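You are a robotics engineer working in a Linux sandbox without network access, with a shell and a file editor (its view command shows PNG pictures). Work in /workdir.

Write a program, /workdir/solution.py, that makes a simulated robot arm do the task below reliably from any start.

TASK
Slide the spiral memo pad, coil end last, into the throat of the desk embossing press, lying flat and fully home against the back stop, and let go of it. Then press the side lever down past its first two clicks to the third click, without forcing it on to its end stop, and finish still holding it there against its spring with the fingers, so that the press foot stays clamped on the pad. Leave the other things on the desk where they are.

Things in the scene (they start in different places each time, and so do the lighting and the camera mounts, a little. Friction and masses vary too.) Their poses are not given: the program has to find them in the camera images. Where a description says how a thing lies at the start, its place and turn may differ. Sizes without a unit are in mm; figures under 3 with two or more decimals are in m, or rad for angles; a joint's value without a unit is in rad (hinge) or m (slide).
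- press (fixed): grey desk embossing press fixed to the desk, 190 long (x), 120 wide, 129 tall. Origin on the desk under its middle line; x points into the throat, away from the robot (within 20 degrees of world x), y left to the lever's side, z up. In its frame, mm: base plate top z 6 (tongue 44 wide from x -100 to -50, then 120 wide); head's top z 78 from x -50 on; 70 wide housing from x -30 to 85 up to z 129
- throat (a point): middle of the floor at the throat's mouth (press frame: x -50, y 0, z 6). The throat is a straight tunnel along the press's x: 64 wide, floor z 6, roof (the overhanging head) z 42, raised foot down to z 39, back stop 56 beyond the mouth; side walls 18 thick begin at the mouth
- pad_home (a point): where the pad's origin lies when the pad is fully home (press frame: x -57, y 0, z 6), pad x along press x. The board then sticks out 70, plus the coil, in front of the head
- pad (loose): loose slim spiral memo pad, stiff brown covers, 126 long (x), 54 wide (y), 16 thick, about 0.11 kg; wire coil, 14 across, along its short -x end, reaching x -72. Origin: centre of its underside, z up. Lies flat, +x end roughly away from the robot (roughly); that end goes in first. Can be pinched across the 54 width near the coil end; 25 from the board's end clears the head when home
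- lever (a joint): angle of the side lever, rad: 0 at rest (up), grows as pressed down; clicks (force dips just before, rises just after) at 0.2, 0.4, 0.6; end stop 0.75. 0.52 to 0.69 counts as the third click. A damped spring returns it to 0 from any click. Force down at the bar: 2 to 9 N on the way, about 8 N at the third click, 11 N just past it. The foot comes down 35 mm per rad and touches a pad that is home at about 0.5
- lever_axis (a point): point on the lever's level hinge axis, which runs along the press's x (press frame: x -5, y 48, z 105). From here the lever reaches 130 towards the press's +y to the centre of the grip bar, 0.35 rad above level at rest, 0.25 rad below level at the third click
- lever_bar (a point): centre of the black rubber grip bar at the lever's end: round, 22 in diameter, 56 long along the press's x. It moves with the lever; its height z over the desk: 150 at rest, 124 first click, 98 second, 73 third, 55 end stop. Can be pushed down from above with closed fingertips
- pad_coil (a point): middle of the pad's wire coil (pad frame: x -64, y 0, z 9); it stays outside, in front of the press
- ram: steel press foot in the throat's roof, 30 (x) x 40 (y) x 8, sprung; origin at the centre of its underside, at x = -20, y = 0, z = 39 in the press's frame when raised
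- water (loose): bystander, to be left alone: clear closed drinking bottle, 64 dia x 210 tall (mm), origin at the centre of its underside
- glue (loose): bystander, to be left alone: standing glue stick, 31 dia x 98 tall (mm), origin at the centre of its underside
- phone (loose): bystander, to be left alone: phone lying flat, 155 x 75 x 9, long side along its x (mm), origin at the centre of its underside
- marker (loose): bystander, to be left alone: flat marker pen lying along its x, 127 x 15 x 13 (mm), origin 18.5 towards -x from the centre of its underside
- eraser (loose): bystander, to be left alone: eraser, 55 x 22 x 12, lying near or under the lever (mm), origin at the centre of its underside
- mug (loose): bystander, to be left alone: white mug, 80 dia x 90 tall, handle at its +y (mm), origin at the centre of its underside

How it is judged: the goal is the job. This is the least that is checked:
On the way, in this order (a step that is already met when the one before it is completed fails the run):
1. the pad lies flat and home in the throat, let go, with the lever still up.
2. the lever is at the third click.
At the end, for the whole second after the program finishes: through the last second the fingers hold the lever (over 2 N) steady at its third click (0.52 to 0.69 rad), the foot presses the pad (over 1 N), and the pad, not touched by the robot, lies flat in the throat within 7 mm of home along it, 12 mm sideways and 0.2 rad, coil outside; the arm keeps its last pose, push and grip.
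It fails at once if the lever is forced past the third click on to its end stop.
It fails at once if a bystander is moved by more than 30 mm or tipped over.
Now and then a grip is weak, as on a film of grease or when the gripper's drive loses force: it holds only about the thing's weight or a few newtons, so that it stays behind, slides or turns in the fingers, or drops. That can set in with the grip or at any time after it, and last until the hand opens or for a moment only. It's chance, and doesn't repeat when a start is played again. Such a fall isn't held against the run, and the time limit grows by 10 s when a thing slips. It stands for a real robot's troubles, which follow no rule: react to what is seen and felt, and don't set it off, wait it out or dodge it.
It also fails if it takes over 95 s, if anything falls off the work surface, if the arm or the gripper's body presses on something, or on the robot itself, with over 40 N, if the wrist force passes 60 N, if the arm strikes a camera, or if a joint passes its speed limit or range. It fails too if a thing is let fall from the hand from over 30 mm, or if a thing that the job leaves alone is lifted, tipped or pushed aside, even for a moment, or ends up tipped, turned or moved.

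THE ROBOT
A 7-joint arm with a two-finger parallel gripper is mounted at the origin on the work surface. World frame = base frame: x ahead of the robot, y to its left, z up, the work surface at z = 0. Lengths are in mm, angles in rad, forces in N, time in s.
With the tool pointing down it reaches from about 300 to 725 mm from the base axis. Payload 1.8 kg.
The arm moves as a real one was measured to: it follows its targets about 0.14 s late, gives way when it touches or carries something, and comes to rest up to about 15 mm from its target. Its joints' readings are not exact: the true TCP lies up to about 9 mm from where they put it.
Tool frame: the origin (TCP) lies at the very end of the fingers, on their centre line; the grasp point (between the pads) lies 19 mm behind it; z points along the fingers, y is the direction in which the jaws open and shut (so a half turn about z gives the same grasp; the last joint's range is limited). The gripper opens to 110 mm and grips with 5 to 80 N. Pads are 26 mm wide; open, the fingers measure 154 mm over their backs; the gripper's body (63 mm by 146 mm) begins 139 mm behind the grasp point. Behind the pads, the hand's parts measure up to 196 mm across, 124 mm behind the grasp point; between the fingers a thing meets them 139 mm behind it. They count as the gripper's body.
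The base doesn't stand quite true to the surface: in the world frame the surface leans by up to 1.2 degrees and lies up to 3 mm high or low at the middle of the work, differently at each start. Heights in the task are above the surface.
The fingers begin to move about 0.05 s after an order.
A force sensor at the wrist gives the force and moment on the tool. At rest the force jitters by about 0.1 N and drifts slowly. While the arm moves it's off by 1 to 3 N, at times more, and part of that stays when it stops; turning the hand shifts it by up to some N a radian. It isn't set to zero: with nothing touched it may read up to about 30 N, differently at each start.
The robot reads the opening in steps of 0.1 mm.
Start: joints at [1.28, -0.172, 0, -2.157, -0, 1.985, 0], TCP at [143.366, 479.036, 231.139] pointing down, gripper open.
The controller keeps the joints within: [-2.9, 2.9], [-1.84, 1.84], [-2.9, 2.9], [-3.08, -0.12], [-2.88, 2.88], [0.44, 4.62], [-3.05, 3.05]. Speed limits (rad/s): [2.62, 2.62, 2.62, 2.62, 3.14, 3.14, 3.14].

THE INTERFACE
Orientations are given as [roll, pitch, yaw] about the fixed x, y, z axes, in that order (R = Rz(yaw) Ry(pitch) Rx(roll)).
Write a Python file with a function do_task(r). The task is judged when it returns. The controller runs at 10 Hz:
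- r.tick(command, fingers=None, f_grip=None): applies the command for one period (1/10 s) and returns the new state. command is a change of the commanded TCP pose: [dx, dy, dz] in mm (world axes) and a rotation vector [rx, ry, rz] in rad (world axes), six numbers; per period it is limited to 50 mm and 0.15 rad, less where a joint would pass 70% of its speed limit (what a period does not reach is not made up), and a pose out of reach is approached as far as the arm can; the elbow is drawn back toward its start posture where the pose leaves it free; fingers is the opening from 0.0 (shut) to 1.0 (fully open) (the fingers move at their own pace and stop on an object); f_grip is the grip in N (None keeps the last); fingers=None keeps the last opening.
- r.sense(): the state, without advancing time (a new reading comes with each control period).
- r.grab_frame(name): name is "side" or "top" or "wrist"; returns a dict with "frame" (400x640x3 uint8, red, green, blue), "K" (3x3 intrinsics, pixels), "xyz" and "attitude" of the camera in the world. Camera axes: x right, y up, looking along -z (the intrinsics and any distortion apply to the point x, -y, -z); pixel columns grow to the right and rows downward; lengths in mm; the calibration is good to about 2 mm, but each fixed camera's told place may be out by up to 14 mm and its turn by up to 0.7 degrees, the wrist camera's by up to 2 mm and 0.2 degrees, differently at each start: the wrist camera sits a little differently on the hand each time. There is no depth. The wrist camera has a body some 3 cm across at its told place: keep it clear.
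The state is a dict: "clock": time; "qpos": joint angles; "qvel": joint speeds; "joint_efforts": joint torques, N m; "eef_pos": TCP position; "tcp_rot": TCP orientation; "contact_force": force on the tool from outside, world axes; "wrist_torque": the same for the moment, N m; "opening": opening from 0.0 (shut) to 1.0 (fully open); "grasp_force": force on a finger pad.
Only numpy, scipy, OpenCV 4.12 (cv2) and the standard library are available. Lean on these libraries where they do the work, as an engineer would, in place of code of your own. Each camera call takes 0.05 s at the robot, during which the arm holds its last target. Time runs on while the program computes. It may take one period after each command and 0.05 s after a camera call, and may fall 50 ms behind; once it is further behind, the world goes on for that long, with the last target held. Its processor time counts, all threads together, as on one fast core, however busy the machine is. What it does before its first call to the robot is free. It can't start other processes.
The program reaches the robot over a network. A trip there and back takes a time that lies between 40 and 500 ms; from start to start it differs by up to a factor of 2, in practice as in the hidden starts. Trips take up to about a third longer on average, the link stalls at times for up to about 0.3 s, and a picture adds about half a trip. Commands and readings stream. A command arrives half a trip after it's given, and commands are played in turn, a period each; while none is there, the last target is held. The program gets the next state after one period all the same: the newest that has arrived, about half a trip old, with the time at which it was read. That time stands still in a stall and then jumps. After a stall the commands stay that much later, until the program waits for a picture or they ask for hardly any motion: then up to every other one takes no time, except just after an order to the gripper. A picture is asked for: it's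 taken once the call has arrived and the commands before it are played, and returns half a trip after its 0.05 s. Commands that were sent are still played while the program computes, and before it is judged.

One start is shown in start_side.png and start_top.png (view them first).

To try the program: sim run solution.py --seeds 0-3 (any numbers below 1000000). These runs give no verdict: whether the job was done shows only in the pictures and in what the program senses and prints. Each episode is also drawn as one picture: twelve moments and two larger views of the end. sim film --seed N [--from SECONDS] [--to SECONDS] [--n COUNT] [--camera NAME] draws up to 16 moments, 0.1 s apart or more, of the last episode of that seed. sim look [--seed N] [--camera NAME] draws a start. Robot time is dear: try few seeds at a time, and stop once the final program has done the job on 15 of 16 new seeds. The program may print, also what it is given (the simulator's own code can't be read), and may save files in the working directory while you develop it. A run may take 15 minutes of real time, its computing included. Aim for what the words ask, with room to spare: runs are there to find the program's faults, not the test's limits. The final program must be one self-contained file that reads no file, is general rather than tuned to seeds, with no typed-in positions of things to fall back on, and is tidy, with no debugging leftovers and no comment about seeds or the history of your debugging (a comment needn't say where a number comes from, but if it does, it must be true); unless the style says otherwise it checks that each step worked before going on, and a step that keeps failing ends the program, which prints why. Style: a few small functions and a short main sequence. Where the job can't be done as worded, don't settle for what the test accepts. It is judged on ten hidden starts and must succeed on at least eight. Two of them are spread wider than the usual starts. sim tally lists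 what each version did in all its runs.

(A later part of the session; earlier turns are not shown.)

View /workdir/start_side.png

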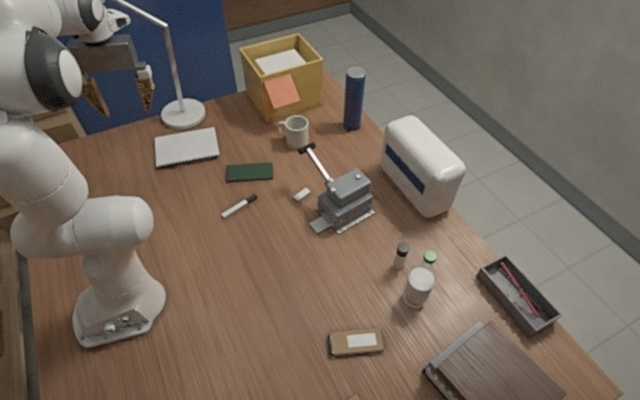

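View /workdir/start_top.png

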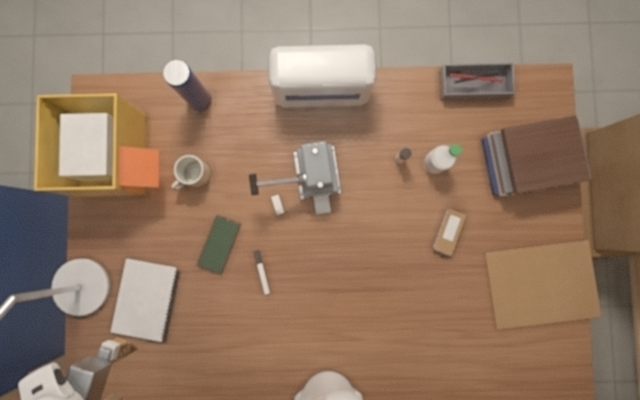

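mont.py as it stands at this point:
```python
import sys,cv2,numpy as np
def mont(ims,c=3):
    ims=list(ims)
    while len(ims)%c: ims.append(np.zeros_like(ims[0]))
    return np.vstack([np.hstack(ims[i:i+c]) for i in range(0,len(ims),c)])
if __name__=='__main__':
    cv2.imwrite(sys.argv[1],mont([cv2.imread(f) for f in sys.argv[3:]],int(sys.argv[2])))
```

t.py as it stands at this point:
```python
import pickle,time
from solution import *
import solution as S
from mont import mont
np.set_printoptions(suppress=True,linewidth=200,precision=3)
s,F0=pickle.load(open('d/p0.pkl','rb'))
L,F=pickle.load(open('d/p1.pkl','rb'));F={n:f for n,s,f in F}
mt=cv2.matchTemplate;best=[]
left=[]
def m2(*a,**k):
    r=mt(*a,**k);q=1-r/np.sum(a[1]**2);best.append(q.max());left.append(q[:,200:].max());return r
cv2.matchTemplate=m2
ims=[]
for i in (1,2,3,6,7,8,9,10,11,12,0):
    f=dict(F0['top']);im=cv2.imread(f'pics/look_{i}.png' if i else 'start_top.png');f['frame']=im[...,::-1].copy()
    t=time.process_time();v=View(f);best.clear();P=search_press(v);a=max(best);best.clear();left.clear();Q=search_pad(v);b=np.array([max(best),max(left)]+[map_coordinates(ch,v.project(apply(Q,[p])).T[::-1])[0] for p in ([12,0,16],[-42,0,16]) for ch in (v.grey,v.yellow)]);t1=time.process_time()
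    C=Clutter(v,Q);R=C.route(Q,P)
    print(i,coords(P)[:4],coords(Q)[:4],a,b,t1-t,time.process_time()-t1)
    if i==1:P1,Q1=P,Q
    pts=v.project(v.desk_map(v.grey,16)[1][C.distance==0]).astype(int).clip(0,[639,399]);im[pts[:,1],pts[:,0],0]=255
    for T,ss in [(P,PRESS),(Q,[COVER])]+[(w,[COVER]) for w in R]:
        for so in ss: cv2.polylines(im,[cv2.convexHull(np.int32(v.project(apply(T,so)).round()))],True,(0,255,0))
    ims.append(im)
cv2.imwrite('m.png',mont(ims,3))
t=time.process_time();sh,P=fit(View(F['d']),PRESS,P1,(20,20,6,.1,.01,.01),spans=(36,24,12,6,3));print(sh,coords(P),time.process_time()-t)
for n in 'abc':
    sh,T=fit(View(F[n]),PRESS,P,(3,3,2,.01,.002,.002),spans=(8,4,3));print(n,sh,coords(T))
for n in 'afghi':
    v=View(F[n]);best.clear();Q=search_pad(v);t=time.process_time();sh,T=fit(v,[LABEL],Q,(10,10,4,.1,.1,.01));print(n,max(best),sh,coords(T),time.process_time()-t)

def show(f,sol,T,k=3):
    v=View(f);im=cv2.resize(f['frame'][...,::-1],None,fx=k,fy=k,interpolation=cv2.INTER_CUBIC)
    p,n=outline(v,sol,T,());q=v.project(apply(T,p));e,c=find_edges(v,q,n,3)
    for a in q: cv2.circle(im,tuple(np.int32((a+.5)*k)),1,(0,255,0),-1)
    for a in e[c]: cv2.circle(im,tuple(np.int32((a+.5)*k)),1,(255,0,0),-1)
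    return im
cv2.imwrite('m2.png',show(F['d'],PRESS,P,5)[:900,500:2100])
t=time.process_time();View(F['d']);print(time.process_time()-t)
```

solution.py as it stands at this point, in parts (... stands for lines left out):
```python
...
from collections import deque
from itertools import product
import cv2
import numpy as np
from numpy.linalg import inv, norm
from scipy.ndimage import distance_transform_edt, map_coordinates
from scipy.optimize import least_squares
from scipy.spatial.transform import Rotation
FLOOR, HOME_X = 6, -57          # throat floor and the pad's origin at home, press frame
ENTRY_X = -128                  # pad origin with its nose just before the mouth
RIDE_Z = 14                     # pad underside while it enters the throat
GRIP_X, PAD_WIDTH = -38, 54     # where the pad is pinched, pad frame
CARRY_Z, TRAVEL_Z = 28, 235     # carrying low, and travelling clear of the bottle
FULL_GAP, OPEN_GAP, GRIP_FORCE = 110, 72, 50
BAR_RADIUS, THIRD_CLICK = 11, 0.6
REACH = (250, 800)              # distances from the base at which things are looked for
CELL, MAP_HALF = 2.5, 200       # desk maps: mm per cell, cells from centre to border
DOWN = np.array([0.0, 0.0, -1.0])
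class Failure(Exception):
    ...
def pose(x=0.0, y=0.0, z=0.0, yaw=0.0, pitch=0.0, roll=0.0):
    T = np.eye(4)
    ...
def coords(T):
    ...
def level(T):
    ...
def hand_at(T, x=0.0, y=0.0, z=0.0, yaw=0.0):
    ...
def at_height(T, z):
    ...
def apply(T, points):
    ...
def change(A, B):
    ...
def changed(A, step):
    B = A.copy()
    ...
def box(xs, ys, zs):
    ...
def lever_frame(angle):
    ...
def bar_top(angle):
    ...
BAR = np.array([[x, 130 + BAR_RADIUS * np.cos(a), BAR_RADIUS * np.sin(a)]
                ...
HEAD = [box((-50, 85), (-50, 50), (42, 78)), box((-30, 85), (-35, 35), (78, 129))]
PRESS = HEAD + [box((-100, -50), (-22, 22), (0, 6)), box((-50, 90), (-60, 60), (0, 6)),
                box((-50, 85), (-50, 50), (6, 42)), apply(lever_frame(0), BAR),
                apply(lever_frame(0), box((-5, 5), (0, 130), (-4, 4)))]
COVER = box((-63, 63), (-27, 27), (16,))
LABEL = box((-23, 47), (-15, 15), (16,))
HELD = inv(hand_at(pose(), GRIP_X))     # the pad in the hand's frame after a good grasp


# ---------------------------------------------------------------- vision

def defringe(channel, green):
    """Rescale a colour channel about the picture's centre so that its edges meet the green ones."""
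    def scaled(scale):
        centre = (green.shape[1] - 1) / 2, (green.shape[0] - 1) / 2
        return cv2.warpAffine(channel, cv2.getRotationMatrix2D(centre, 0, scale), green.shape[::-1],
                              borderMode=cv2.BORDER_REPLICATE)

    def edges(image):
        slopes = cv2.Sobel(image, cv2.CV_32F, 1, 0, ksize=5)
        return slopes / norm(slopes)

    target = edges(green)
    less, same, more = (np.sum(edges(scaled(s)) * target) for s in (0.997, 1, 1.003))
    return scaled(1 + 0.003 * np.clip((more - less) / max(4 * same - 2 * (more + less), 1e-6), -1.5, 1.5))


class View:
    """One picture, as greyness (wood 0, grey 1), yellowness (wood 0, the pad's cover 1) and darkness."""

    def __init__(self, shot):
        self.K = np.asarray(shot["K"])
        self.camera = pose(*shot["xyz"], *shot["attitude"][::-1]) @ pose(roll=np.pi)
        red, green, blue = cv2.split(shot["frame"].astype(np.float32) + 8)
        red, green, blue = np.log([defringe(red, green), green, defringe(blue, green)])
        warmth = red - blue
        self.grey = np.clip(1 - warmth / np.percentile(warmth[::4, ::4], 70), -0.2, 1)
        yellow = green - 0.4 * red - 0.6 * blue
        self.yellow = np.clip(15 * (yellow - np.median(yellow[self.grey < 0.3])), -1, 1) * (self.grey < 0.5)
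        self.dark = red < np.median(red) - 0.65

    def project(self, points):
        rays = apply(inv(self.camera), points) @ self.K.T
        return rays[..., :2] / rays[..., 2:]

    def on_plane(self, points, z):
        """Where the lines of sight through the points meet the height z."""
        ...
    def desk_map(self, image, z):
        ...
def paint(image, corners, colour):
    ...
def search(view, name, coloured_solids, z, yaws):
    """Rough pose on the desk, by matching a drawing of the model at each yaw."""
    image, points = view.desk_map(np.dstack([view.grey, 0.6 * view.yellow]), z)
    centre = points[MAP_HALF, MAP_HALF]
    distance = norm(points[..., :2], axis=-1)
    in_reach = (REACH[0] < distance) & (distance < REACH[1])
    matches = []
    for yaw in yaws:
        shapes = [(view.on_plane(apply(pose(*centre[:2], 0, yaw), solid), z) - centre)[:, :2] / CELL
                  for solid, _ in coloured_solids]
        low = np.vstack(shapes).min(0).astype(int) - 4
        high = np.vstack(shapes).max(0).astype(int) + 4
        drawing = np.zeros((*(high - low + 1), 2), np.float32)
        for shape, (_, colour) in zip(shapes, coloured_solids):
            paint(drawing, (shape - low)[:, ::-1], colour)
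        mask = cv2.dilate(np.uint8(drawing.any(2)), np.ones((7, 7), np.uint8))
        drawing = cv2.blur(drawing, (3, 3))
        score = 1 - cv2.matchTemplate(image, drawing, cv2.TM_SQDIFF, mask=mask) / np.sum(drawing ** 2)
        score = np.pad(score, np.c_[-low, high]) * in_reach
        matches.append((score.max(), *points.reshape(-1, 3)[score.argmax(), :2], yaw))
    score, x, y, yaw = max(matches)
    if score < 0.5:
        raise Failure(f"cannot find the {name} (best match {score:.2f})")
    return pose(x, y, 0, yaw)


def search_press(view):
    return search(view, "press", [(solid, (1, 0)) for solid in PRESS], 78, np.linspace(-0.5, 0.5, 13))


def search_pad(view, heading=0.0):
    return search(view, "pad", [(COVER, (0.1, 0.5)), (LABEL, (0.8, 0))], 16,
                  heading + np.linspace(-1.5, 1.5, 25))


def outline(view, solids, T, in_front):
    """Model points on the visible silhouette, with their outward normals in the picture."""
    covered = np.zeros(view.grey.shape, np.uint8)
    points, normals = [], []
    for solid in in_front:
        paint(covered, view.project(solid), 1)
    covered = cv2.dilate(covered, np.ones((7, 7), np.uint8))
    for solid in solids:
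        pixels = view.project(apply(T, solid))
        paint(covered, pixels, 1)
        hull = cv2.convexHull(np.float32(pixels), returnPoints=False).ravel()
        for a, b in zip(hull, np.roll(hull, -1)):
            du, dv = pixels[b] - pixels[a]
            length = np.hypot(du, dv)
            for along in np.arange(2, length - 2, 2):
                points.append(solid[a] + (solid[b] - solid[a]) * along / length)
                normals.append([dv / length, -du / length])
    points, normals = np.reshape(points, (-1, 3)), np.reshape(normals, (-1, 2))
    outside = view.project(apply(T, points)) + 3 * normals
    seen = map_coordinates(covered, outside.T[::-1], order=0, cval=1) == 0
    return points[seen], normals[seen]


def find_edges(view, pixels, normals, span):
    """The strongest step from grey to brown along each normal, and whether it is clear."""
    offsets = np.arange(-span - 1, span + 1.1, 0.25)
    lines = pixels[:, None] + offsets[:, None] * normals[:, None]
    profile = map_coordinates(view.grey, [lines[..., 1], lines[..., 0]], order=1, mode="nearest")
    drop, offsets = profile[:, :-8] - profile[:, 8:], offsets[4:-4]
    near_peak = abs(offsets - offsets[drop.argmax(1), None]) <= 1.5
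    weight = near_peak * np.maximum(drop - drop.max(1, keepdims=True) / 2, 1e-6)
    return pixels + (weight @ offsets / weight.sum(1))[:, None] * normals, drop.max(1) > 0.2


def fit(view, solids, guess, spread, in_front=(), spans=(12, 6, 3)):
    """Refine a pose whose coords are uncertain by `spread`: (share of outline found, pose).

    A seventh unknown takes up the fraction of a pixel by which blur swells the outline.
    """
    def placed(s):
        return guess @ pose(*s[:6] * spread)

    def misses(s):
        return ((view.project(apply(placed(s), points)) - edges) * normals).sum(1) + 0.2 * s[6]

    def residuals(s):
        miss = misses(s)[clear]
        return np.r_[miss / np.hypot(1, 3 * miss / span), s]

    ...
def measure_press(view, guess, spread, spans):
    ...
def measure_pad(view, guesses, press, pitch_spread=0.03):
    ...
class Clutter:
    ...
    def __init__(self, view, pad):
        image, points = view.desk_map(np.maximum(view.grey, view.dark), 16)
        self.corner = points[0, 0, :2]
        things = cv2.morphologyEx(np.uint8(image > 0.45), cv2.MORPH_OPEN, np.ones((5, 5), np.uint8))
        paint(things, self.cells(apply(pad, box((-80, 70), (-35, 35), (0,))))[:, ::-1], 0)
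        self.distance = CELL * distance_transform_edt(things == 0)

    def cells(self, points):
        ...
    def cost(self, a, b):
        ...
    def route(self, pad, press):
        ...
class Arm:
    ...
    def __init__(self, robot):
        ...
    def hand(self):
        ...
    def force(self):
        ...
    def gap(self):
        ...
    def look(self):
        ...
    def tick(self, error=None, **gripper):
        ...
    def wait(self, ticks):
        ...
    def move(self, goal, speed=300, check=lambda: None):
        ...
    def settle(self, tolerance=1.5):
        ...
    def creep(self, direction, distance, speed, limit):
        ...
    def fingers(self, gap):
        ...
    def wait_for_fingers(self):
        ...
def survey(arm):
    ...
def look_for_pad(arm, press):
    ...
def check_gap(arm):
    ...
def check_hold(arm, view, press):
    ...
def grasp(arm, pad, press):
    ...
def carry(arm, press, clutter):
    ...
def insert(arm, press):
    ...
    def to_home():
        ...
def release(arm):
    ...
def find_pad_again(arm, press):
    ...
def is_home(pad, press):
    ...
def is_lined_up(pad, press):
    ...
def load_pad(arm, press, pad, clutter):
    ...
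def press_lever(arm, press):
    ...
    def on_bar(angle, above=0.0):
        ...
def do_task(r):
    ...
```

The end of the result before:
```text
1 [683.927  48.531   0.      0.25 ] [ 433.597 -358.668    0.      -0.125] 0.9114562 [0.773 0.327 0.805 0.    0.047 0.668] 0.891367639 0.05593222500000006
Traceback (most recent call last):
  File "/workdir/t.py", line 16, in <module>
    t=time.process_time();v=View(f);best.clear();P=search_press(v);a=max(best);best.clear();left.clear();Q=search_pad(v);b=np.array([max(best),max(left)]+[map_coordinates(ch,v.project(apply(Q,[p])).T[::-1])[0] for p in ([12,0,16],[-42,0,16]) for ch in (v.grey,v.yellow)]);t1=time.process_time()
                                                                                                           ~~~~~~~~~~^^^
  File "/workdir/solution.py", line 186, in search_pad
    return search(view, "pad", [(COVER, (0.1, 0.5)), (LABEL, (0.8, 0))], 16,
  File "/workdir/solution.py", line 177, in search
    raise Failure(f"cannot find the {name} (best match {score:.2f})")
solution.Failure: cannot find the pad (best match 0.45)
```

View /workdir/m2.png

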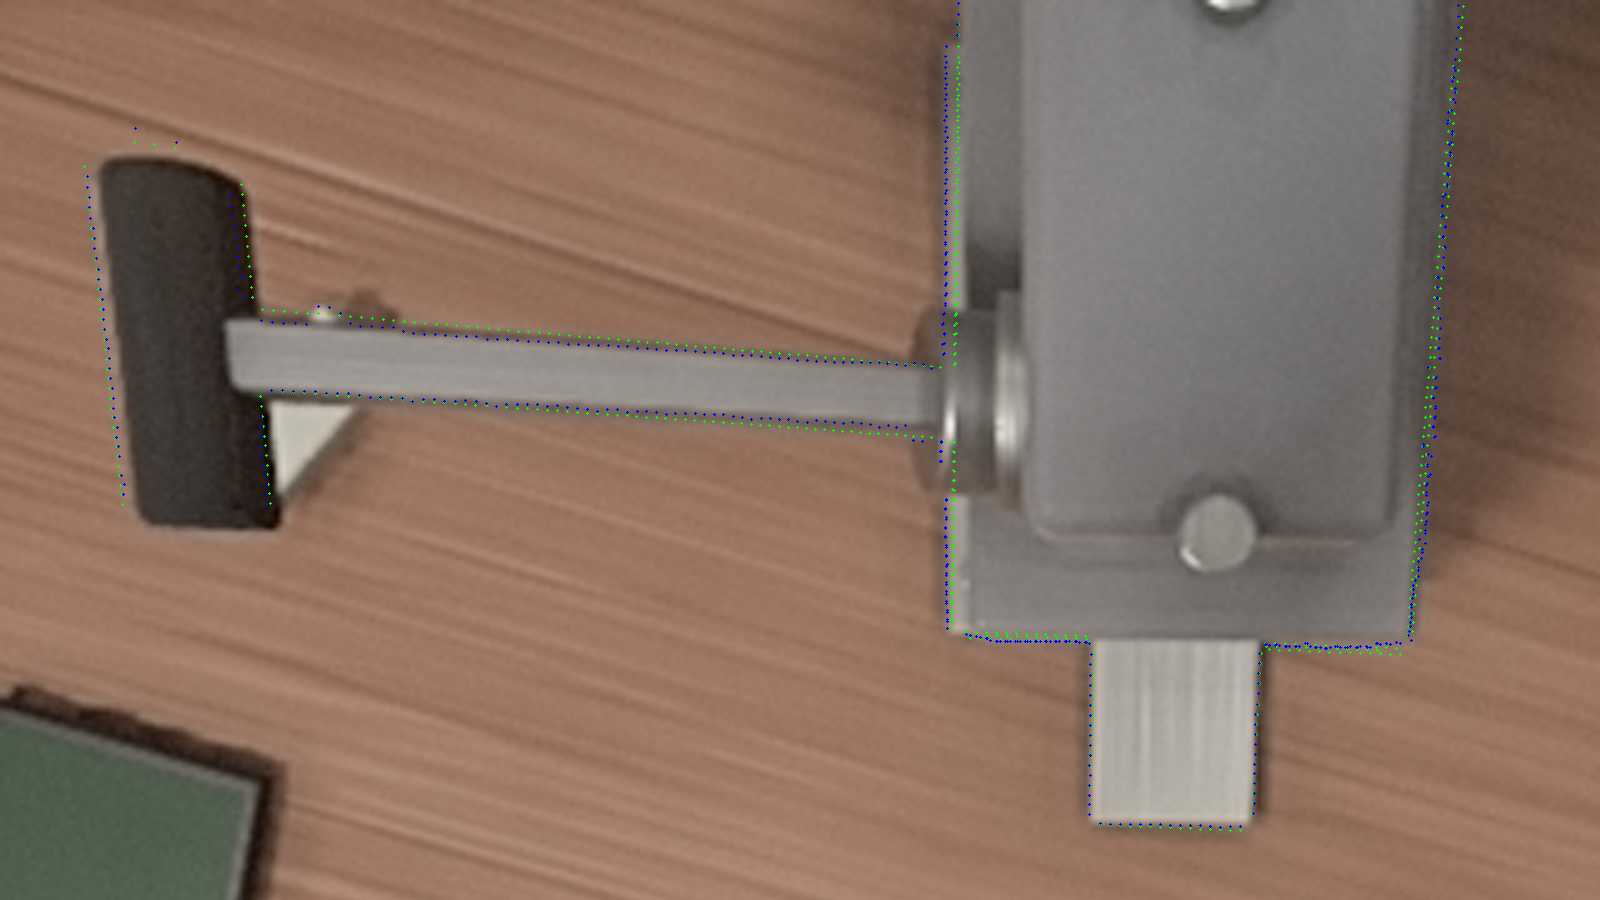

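```bash
cd /workdir; cat > t2.py <<'E'
import pickle,time
from solution import *
from mont import mont
s,F0=pickle.load(open('d/p0.pkl','rb'))
L,F=pickle.load(open('d/p1.pkl','rb'));F={n:f for n,s,f in F}
g=cv2.getRotationMatrix2D
def g2(c,a,s):
    if s not in(.997,1,1.003):print(s)
    return g(c,a,s)
cv2.getRotationMatrix2D=g2
ims=[]
for i in (1,2,3,11,'d'):
    f=dict(F0['top'])
    if i=='d': f=F['d'];sl=np.s_[0:160,100:400]
    else: f['frame']=cv2.imread(f'pics/look_{i}.png')[...,::-1].copy();sl=np.s_[130:290,190:490]
    v=View(f)
    for im in (f['frame'][...,::-1],v.grey*200+50,v.yellow*127+127):
        if im.ndim==2: im=cv2.cvtColor(np.uint8(im),cv2.COLOR_GRAY2BGR)
        ims.append(cv2.resize(im[sl],None,fx=2,fy=2))
cv2.imwrite('m.png',mont(ims,3))
print(F['d']['frame'][50,114:128].T,F['d']['frame'][50,144:158].T,F['d']['frame'][150,312:325].T,F['d']['frame'][150,345:360].T,sep='\n')
E
python3 t2.py
```

View /workdir/m.png

```text
0.9999102
0.99995893
0.9999589
0.99999064
0.99999857
0.99994284
0.9999249
0.99999964
0.9999382
1.0001138
[[148 146 146 144 141 147 140  96  76  70  69  64  64  64]
 [110 108 108 109 109 121 120  82  66  63  63  58  58  58]
 [ 88  86  88  89  92 106 108  74  60  58  59  54  54  54]]
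[[ 43  40  41  37  43  41  93 139 152 152 151 150 153 153]
 [ 35  31  31  27  29  23  70 110 119 115 114 112 115 115]
 [ 30  26  26  21  22  13  56  94 100  95  93  91  94  94]]
[[151 149 147 136 123 120 163 190 181 175 177 171 176]
 [116 115 114 105  96  98 147 181 175 171 174 168 173]
 [ 96  95  95  88  80  84 135 170 166 162 165 160 165]]
[[183 183 190 187 186 163  78  82 106 128 140 140 144 147 147]
 [180 181 187 183 179 152  62  61  80  98 108 106 110 111 112]
 [172 172 178 174 170 142  50  48  65  82  90  88  91  93  93]]
```

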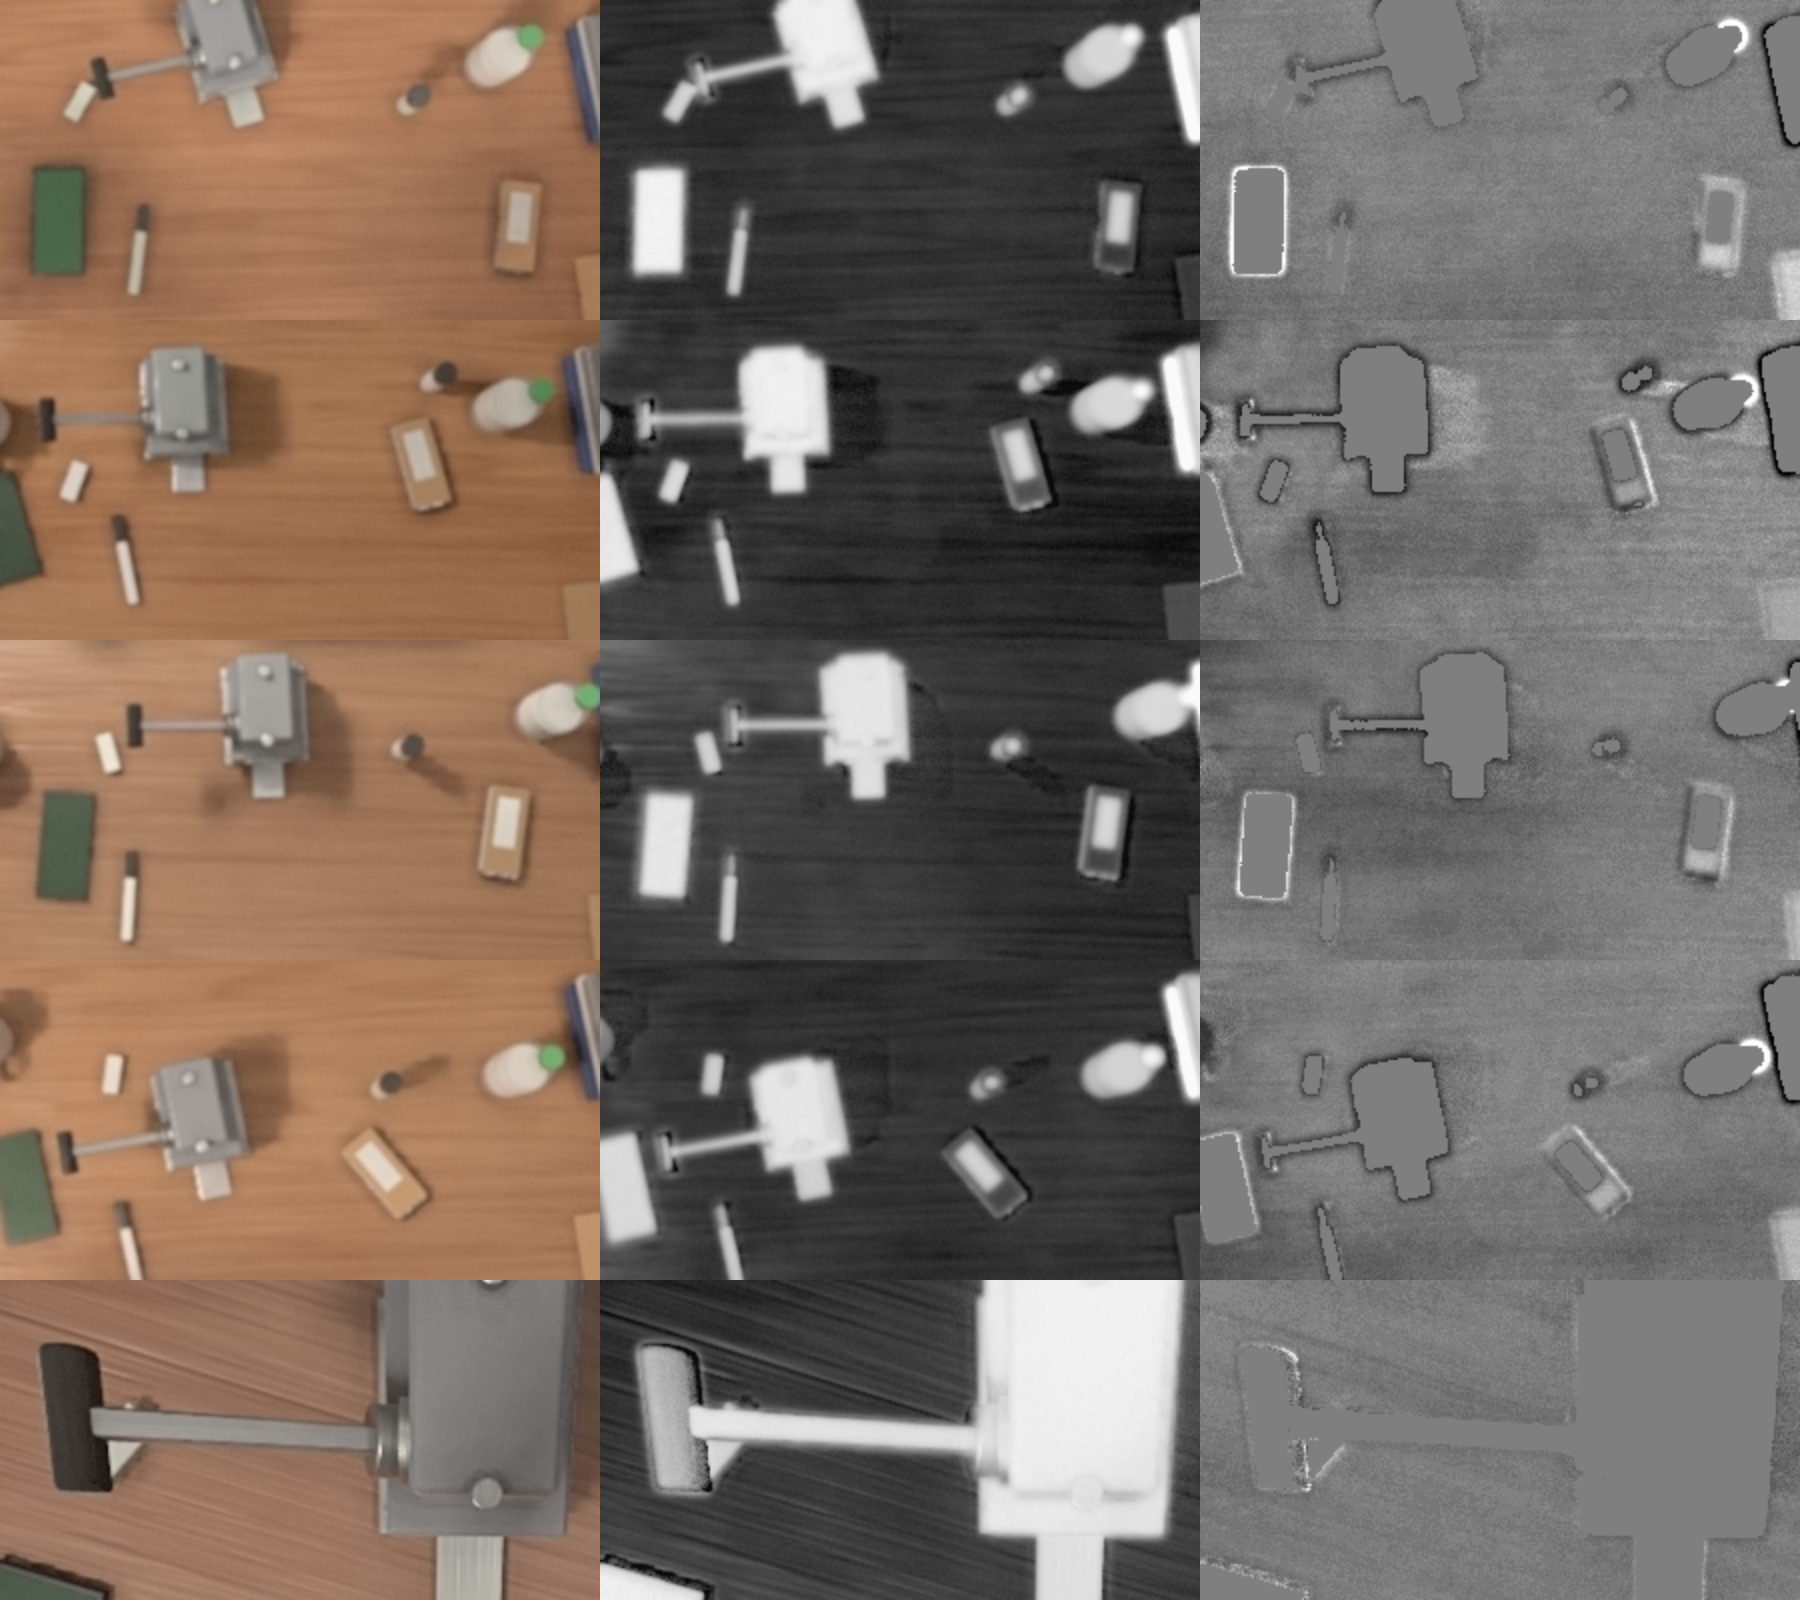

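```bash
cd /workdir; python3 - <<'E'
s=open('solution.py').read()
a=s.index("def defringe");b=s.index("    def project")
s=s[:a]+'''class View:
    """One picture, as brightness and as greyness (wood 0, grey 1), which shadows hardly change."""

    def __init__(self, shot):
        self.K = np.asarray(shot["K"])
        self.camera = pose(*shot["xyz"], *shot["attitude"][::-1]) @ pose(roll=np.pi)
        rgb = shot["frame"].astype(np.float32)
        self.light = cv2.cvtColor(rgb, cv2.COLOR_RGB2GRAY)
        warmth = (rgb[..., 0] - rgb[..., 2]) / (cv2.GaussianBlur(self.light, (0, 0), 1.5) + 20)
        self.grey = np.clip(1 - warmth / np.percentile(warmth[::4, ::4], 70), -0.2, 1)

'''+s[b:]
s=s.replace("np.dstack([view.grey, 0.6 * view.yellow])","view.grey").replace("(solid, (1, 0))","(solid, 0.9)").replace("[(COVER, (0.1, 0.5)), (LABEL, (0.8, 0))]","[(COVER, 0.1), (LABEL, 0.8)]")
s=s.replace("np.zeros((*(high - low + 1), 2), np.float32)","np.zeros(high - low + 1, np.float32)").replace("cv2.blur(drawing, (3, 3))","cv2.blur(drawing, (5, 5))")
s=s.replace("""score = 1 - cv2.matchTemplate(image, drawing, cv2.TM_SQDIFF, mask=mask) / np.sum(drawing ** 2)
""","""score = 1 - cv2.matchTemplate(image, drawing, cv2.TM_SQDIFF, mask=mask) / np.sum(drawing ** 2)
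""")
s=s.replace("np.maximum(view.grey, view.dark)","np.maximum(view.grey, view.light < 0.6 * np.median(view.light))")
a=s.index("def find_edges");b=s.index("def fit(")
s=s[:a]+'''def find_edges(view, pixels, normals, span):
    """The strongest step from grey to brown along each normal, and whether it is clear.

    Colour picks the edge; brightness, which is sharper, places it.
    """
    offsets = np.arange(-span, span + 0.1, 0.25)

    def drop(image, half):
        def along(shift):
            lines = pixels[:, None] + (offsets[:, None] + shift) * normals[:, None]
            return cv2.remap(image, np.float32(lines), None, cv2.INTER_LINEAR, borderMode=cv2.BORDER_REPLICATE)
        return along(-half) - along(half)

    colour = drop(view.grey, 1.5)
    strength = colour * (abs(drop(view.light, 0.5)) + 6)
    near_peak = abs(offsets - offsets[strength.argmax(1), None]) <= 1.5
    weight = near_peak * np.maximum(strength - strength.max(1, keepdims=True) / 2, 1e-6)
    return pixels + (weight @ offsets / weight.sum(1))[:, None] * normals, colour.max(1) > 0.15


'''+s[b:]
s=s.replace("np.arange(2, length - 2, 2)","np.arange(1.5, length - 1, 2)")
open('solution.py','w').write(s)
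t=open('t.py').read().replace("(v.grey,v.yellow)","(v.grey,)")
open('t.py','w').write(t)
E
python3 t.py
```

View /workdir/m2.png

View /workdir/m.png

```text
Traceback (most recent call last):
  File "/workdir/t.py", line 16, in <module>
    t=time.process_time();v=View(f);best.clear();P=search_press(v);a=max(best);best.clear();left.clear();Q=search_pad(v);b=np.array([max(best),max(left)]+[map_coordinates(ch,v.project(apply(Q,[p])).T[::-1])[0] for p in ([12,0,16],[-42,0,16]) for ch in (v.grey,)]);t1=time.process_time()
                                                   ~~~~~~~~~~~~^^^
  File "/workdir/solution.py", line 163, in search_press
    return search(view, "press", [(solid, 0.9) for solid in PRESS], 78, np.linspace(-0.5, 0.5, 13))
  File "/workdir/solution.py", line 151, in search
    mask = cv2.dilate(np.uint8(drawing.any(2)), np.ones((7, 7), np.uint8))
                               ~~~~~~~~~~~^^^
numpy.exceptions.AxisError: axis 2 is out of bounds for array of dimension 2
```

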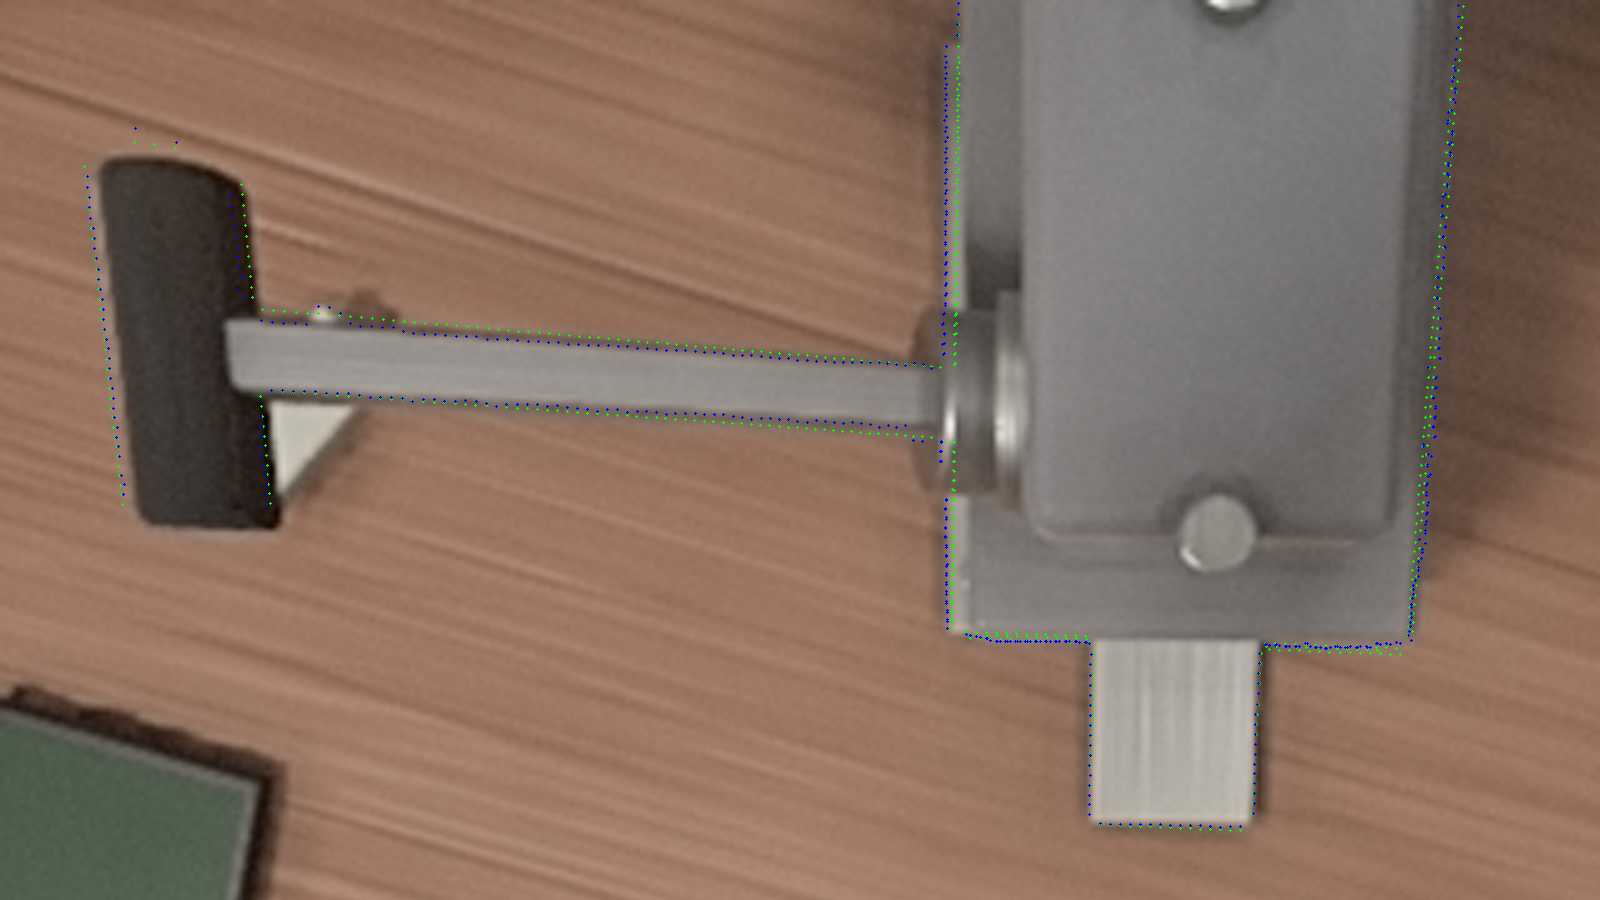

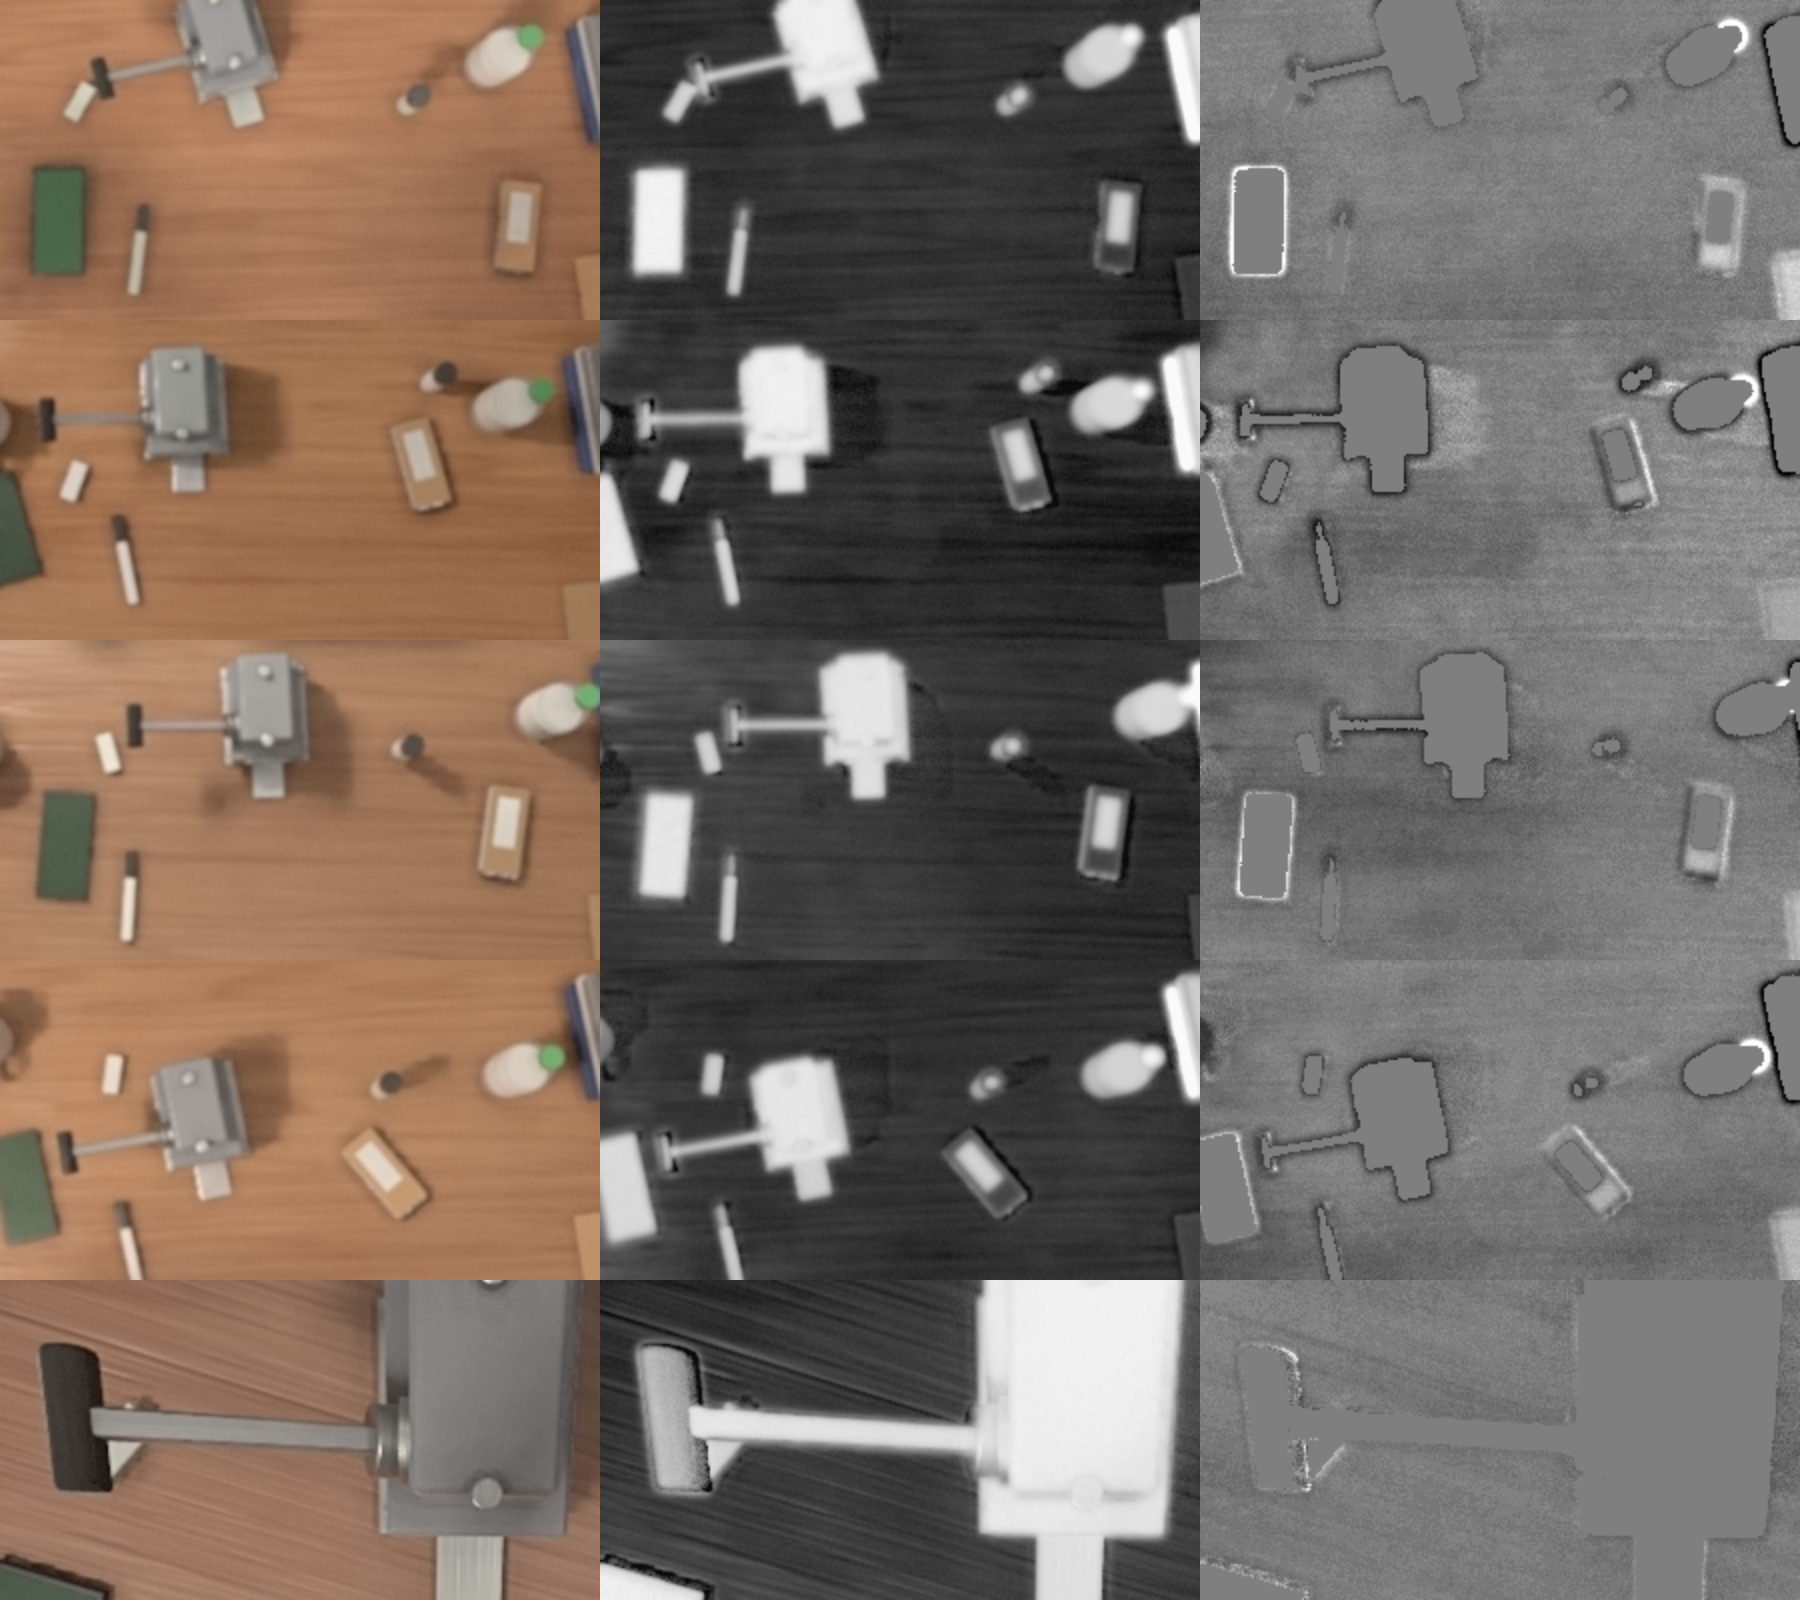

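```bash
cd /workdir; sed -i 's/np.uint8(drawing.any(2))/np.uint8(drawing > 0)/' solution.py; python3 t.py
```

```text
1 [683.927  48.531   0.      0.25 ] [ 431.097 -356.168    0.      -0.125] 0.947419 [0.95  0.745 0.795 0.061] 0.542772155 0.06052403300000009
2 [618.927 108.531   0.      0.   ] [ 551.097 -223.668    0.       0.25 ] 0.9588808 [0.883 0.786 0.815 0.156] 0.5286915440000002 0.06498914099999986
3 [633.927  -3.969   0.      0.   ] [ 481.097 -338.668    0.      -0.25 ] 0.9641714 [0.869 0.836 0.813 0.081] 0.500248579 0.06277419699999998
6 [586.427 -86.469   0.     -0.25 ] [ 448.597 -336.168    0.      -0.375] 0.93630993 [0.946 0.766 0.809 0.106] 0.4976104440000002 0.06154577399999983
7 [568.927 -76.469   0.     -0.083] [ 496.097 -316.168    0.      -0.625] 0.9300099 [0.944 0.859 0.751 0.045] 0.5075734229999997 0.06068671400000003
8 [ 693.927 -108.969    0.      -0.083] [ 593.597 -261.168    0.      -0.375] 0.9075107 [0.929 0.753 0.705 0.143] 0.504082167 0.05562597499999988
9 [621.427  96.031   0.     -0.167] [ 346.097 -276.168    0.       0.375] 0.9378856 [0.955 0.88  0.84  0.077] 0.5054731300000004 0.049119174999999515
10 [583.927   6.031   0.      0.167] [ 496.097 -183.668    0.      -0.25 ] 0.9507643 [0.945 0.742 0.775 0.05 ] 0.511049936 0.0575331479999992
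11 [521.427  86.031   0.      0.167] [ 453.597 -166.168    0.       0.625] 0.9585667 [0.939 0.804 0.781 0.097] 0.49378297999999976 0.057159138000000276
12 [638.927   1.031   0.     -0.25 ] [ 513.597 -188.668    0.       0.625] 0.95232844 [0.924 0.805 0.727 0.116] 0.4997456180000004 0.06701016299999996
0 [621.427   8.531   0.      0.083] [ 463.597 -361.168    0.      -0.375] 0.94445056 [0.948 0.815 0.808 0.04 ] 0.48451354500000043 0.06172500399999947
0.648506151142355 [696.667  30.881   2.44    0.273   0.015   0.001] 0.08558765500000032
a 0.8571428571428571 [697.911  31.425   1.559   0.278   0.015   0.001]
b 1.0 [698.342  30.37    2.412   0.274   0.015   0.001]
c 0.7362637362637363 [697.859  30.808   3.624   0.274   0.015   0.001]
a 0.77349925 1.0 [ 445.467 -379.74     1.008   -0.134   -0.003   -0.001] 0.010947947000000013
f 0.9251064 1.0 [ 446.093 -380.297    5.258   -0.142    0.002   -0.   ] 0.01923600900000011
g 0.91374516 1.0 [ 445.9   -380.065    7.101   -0.142    0.004   -0.   ] 0.013770770999999016
h 0.78368866 1.0 [ 446.065 -379.669    7.165   -0.139    0.002   -0.002] 0.013507021000000563
i 0.7891595 1.0 [ 445.983 -379.583    7.159   -0.138    0.002   -0.003] 0.013716921000000326
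0.0023738929999996827
```

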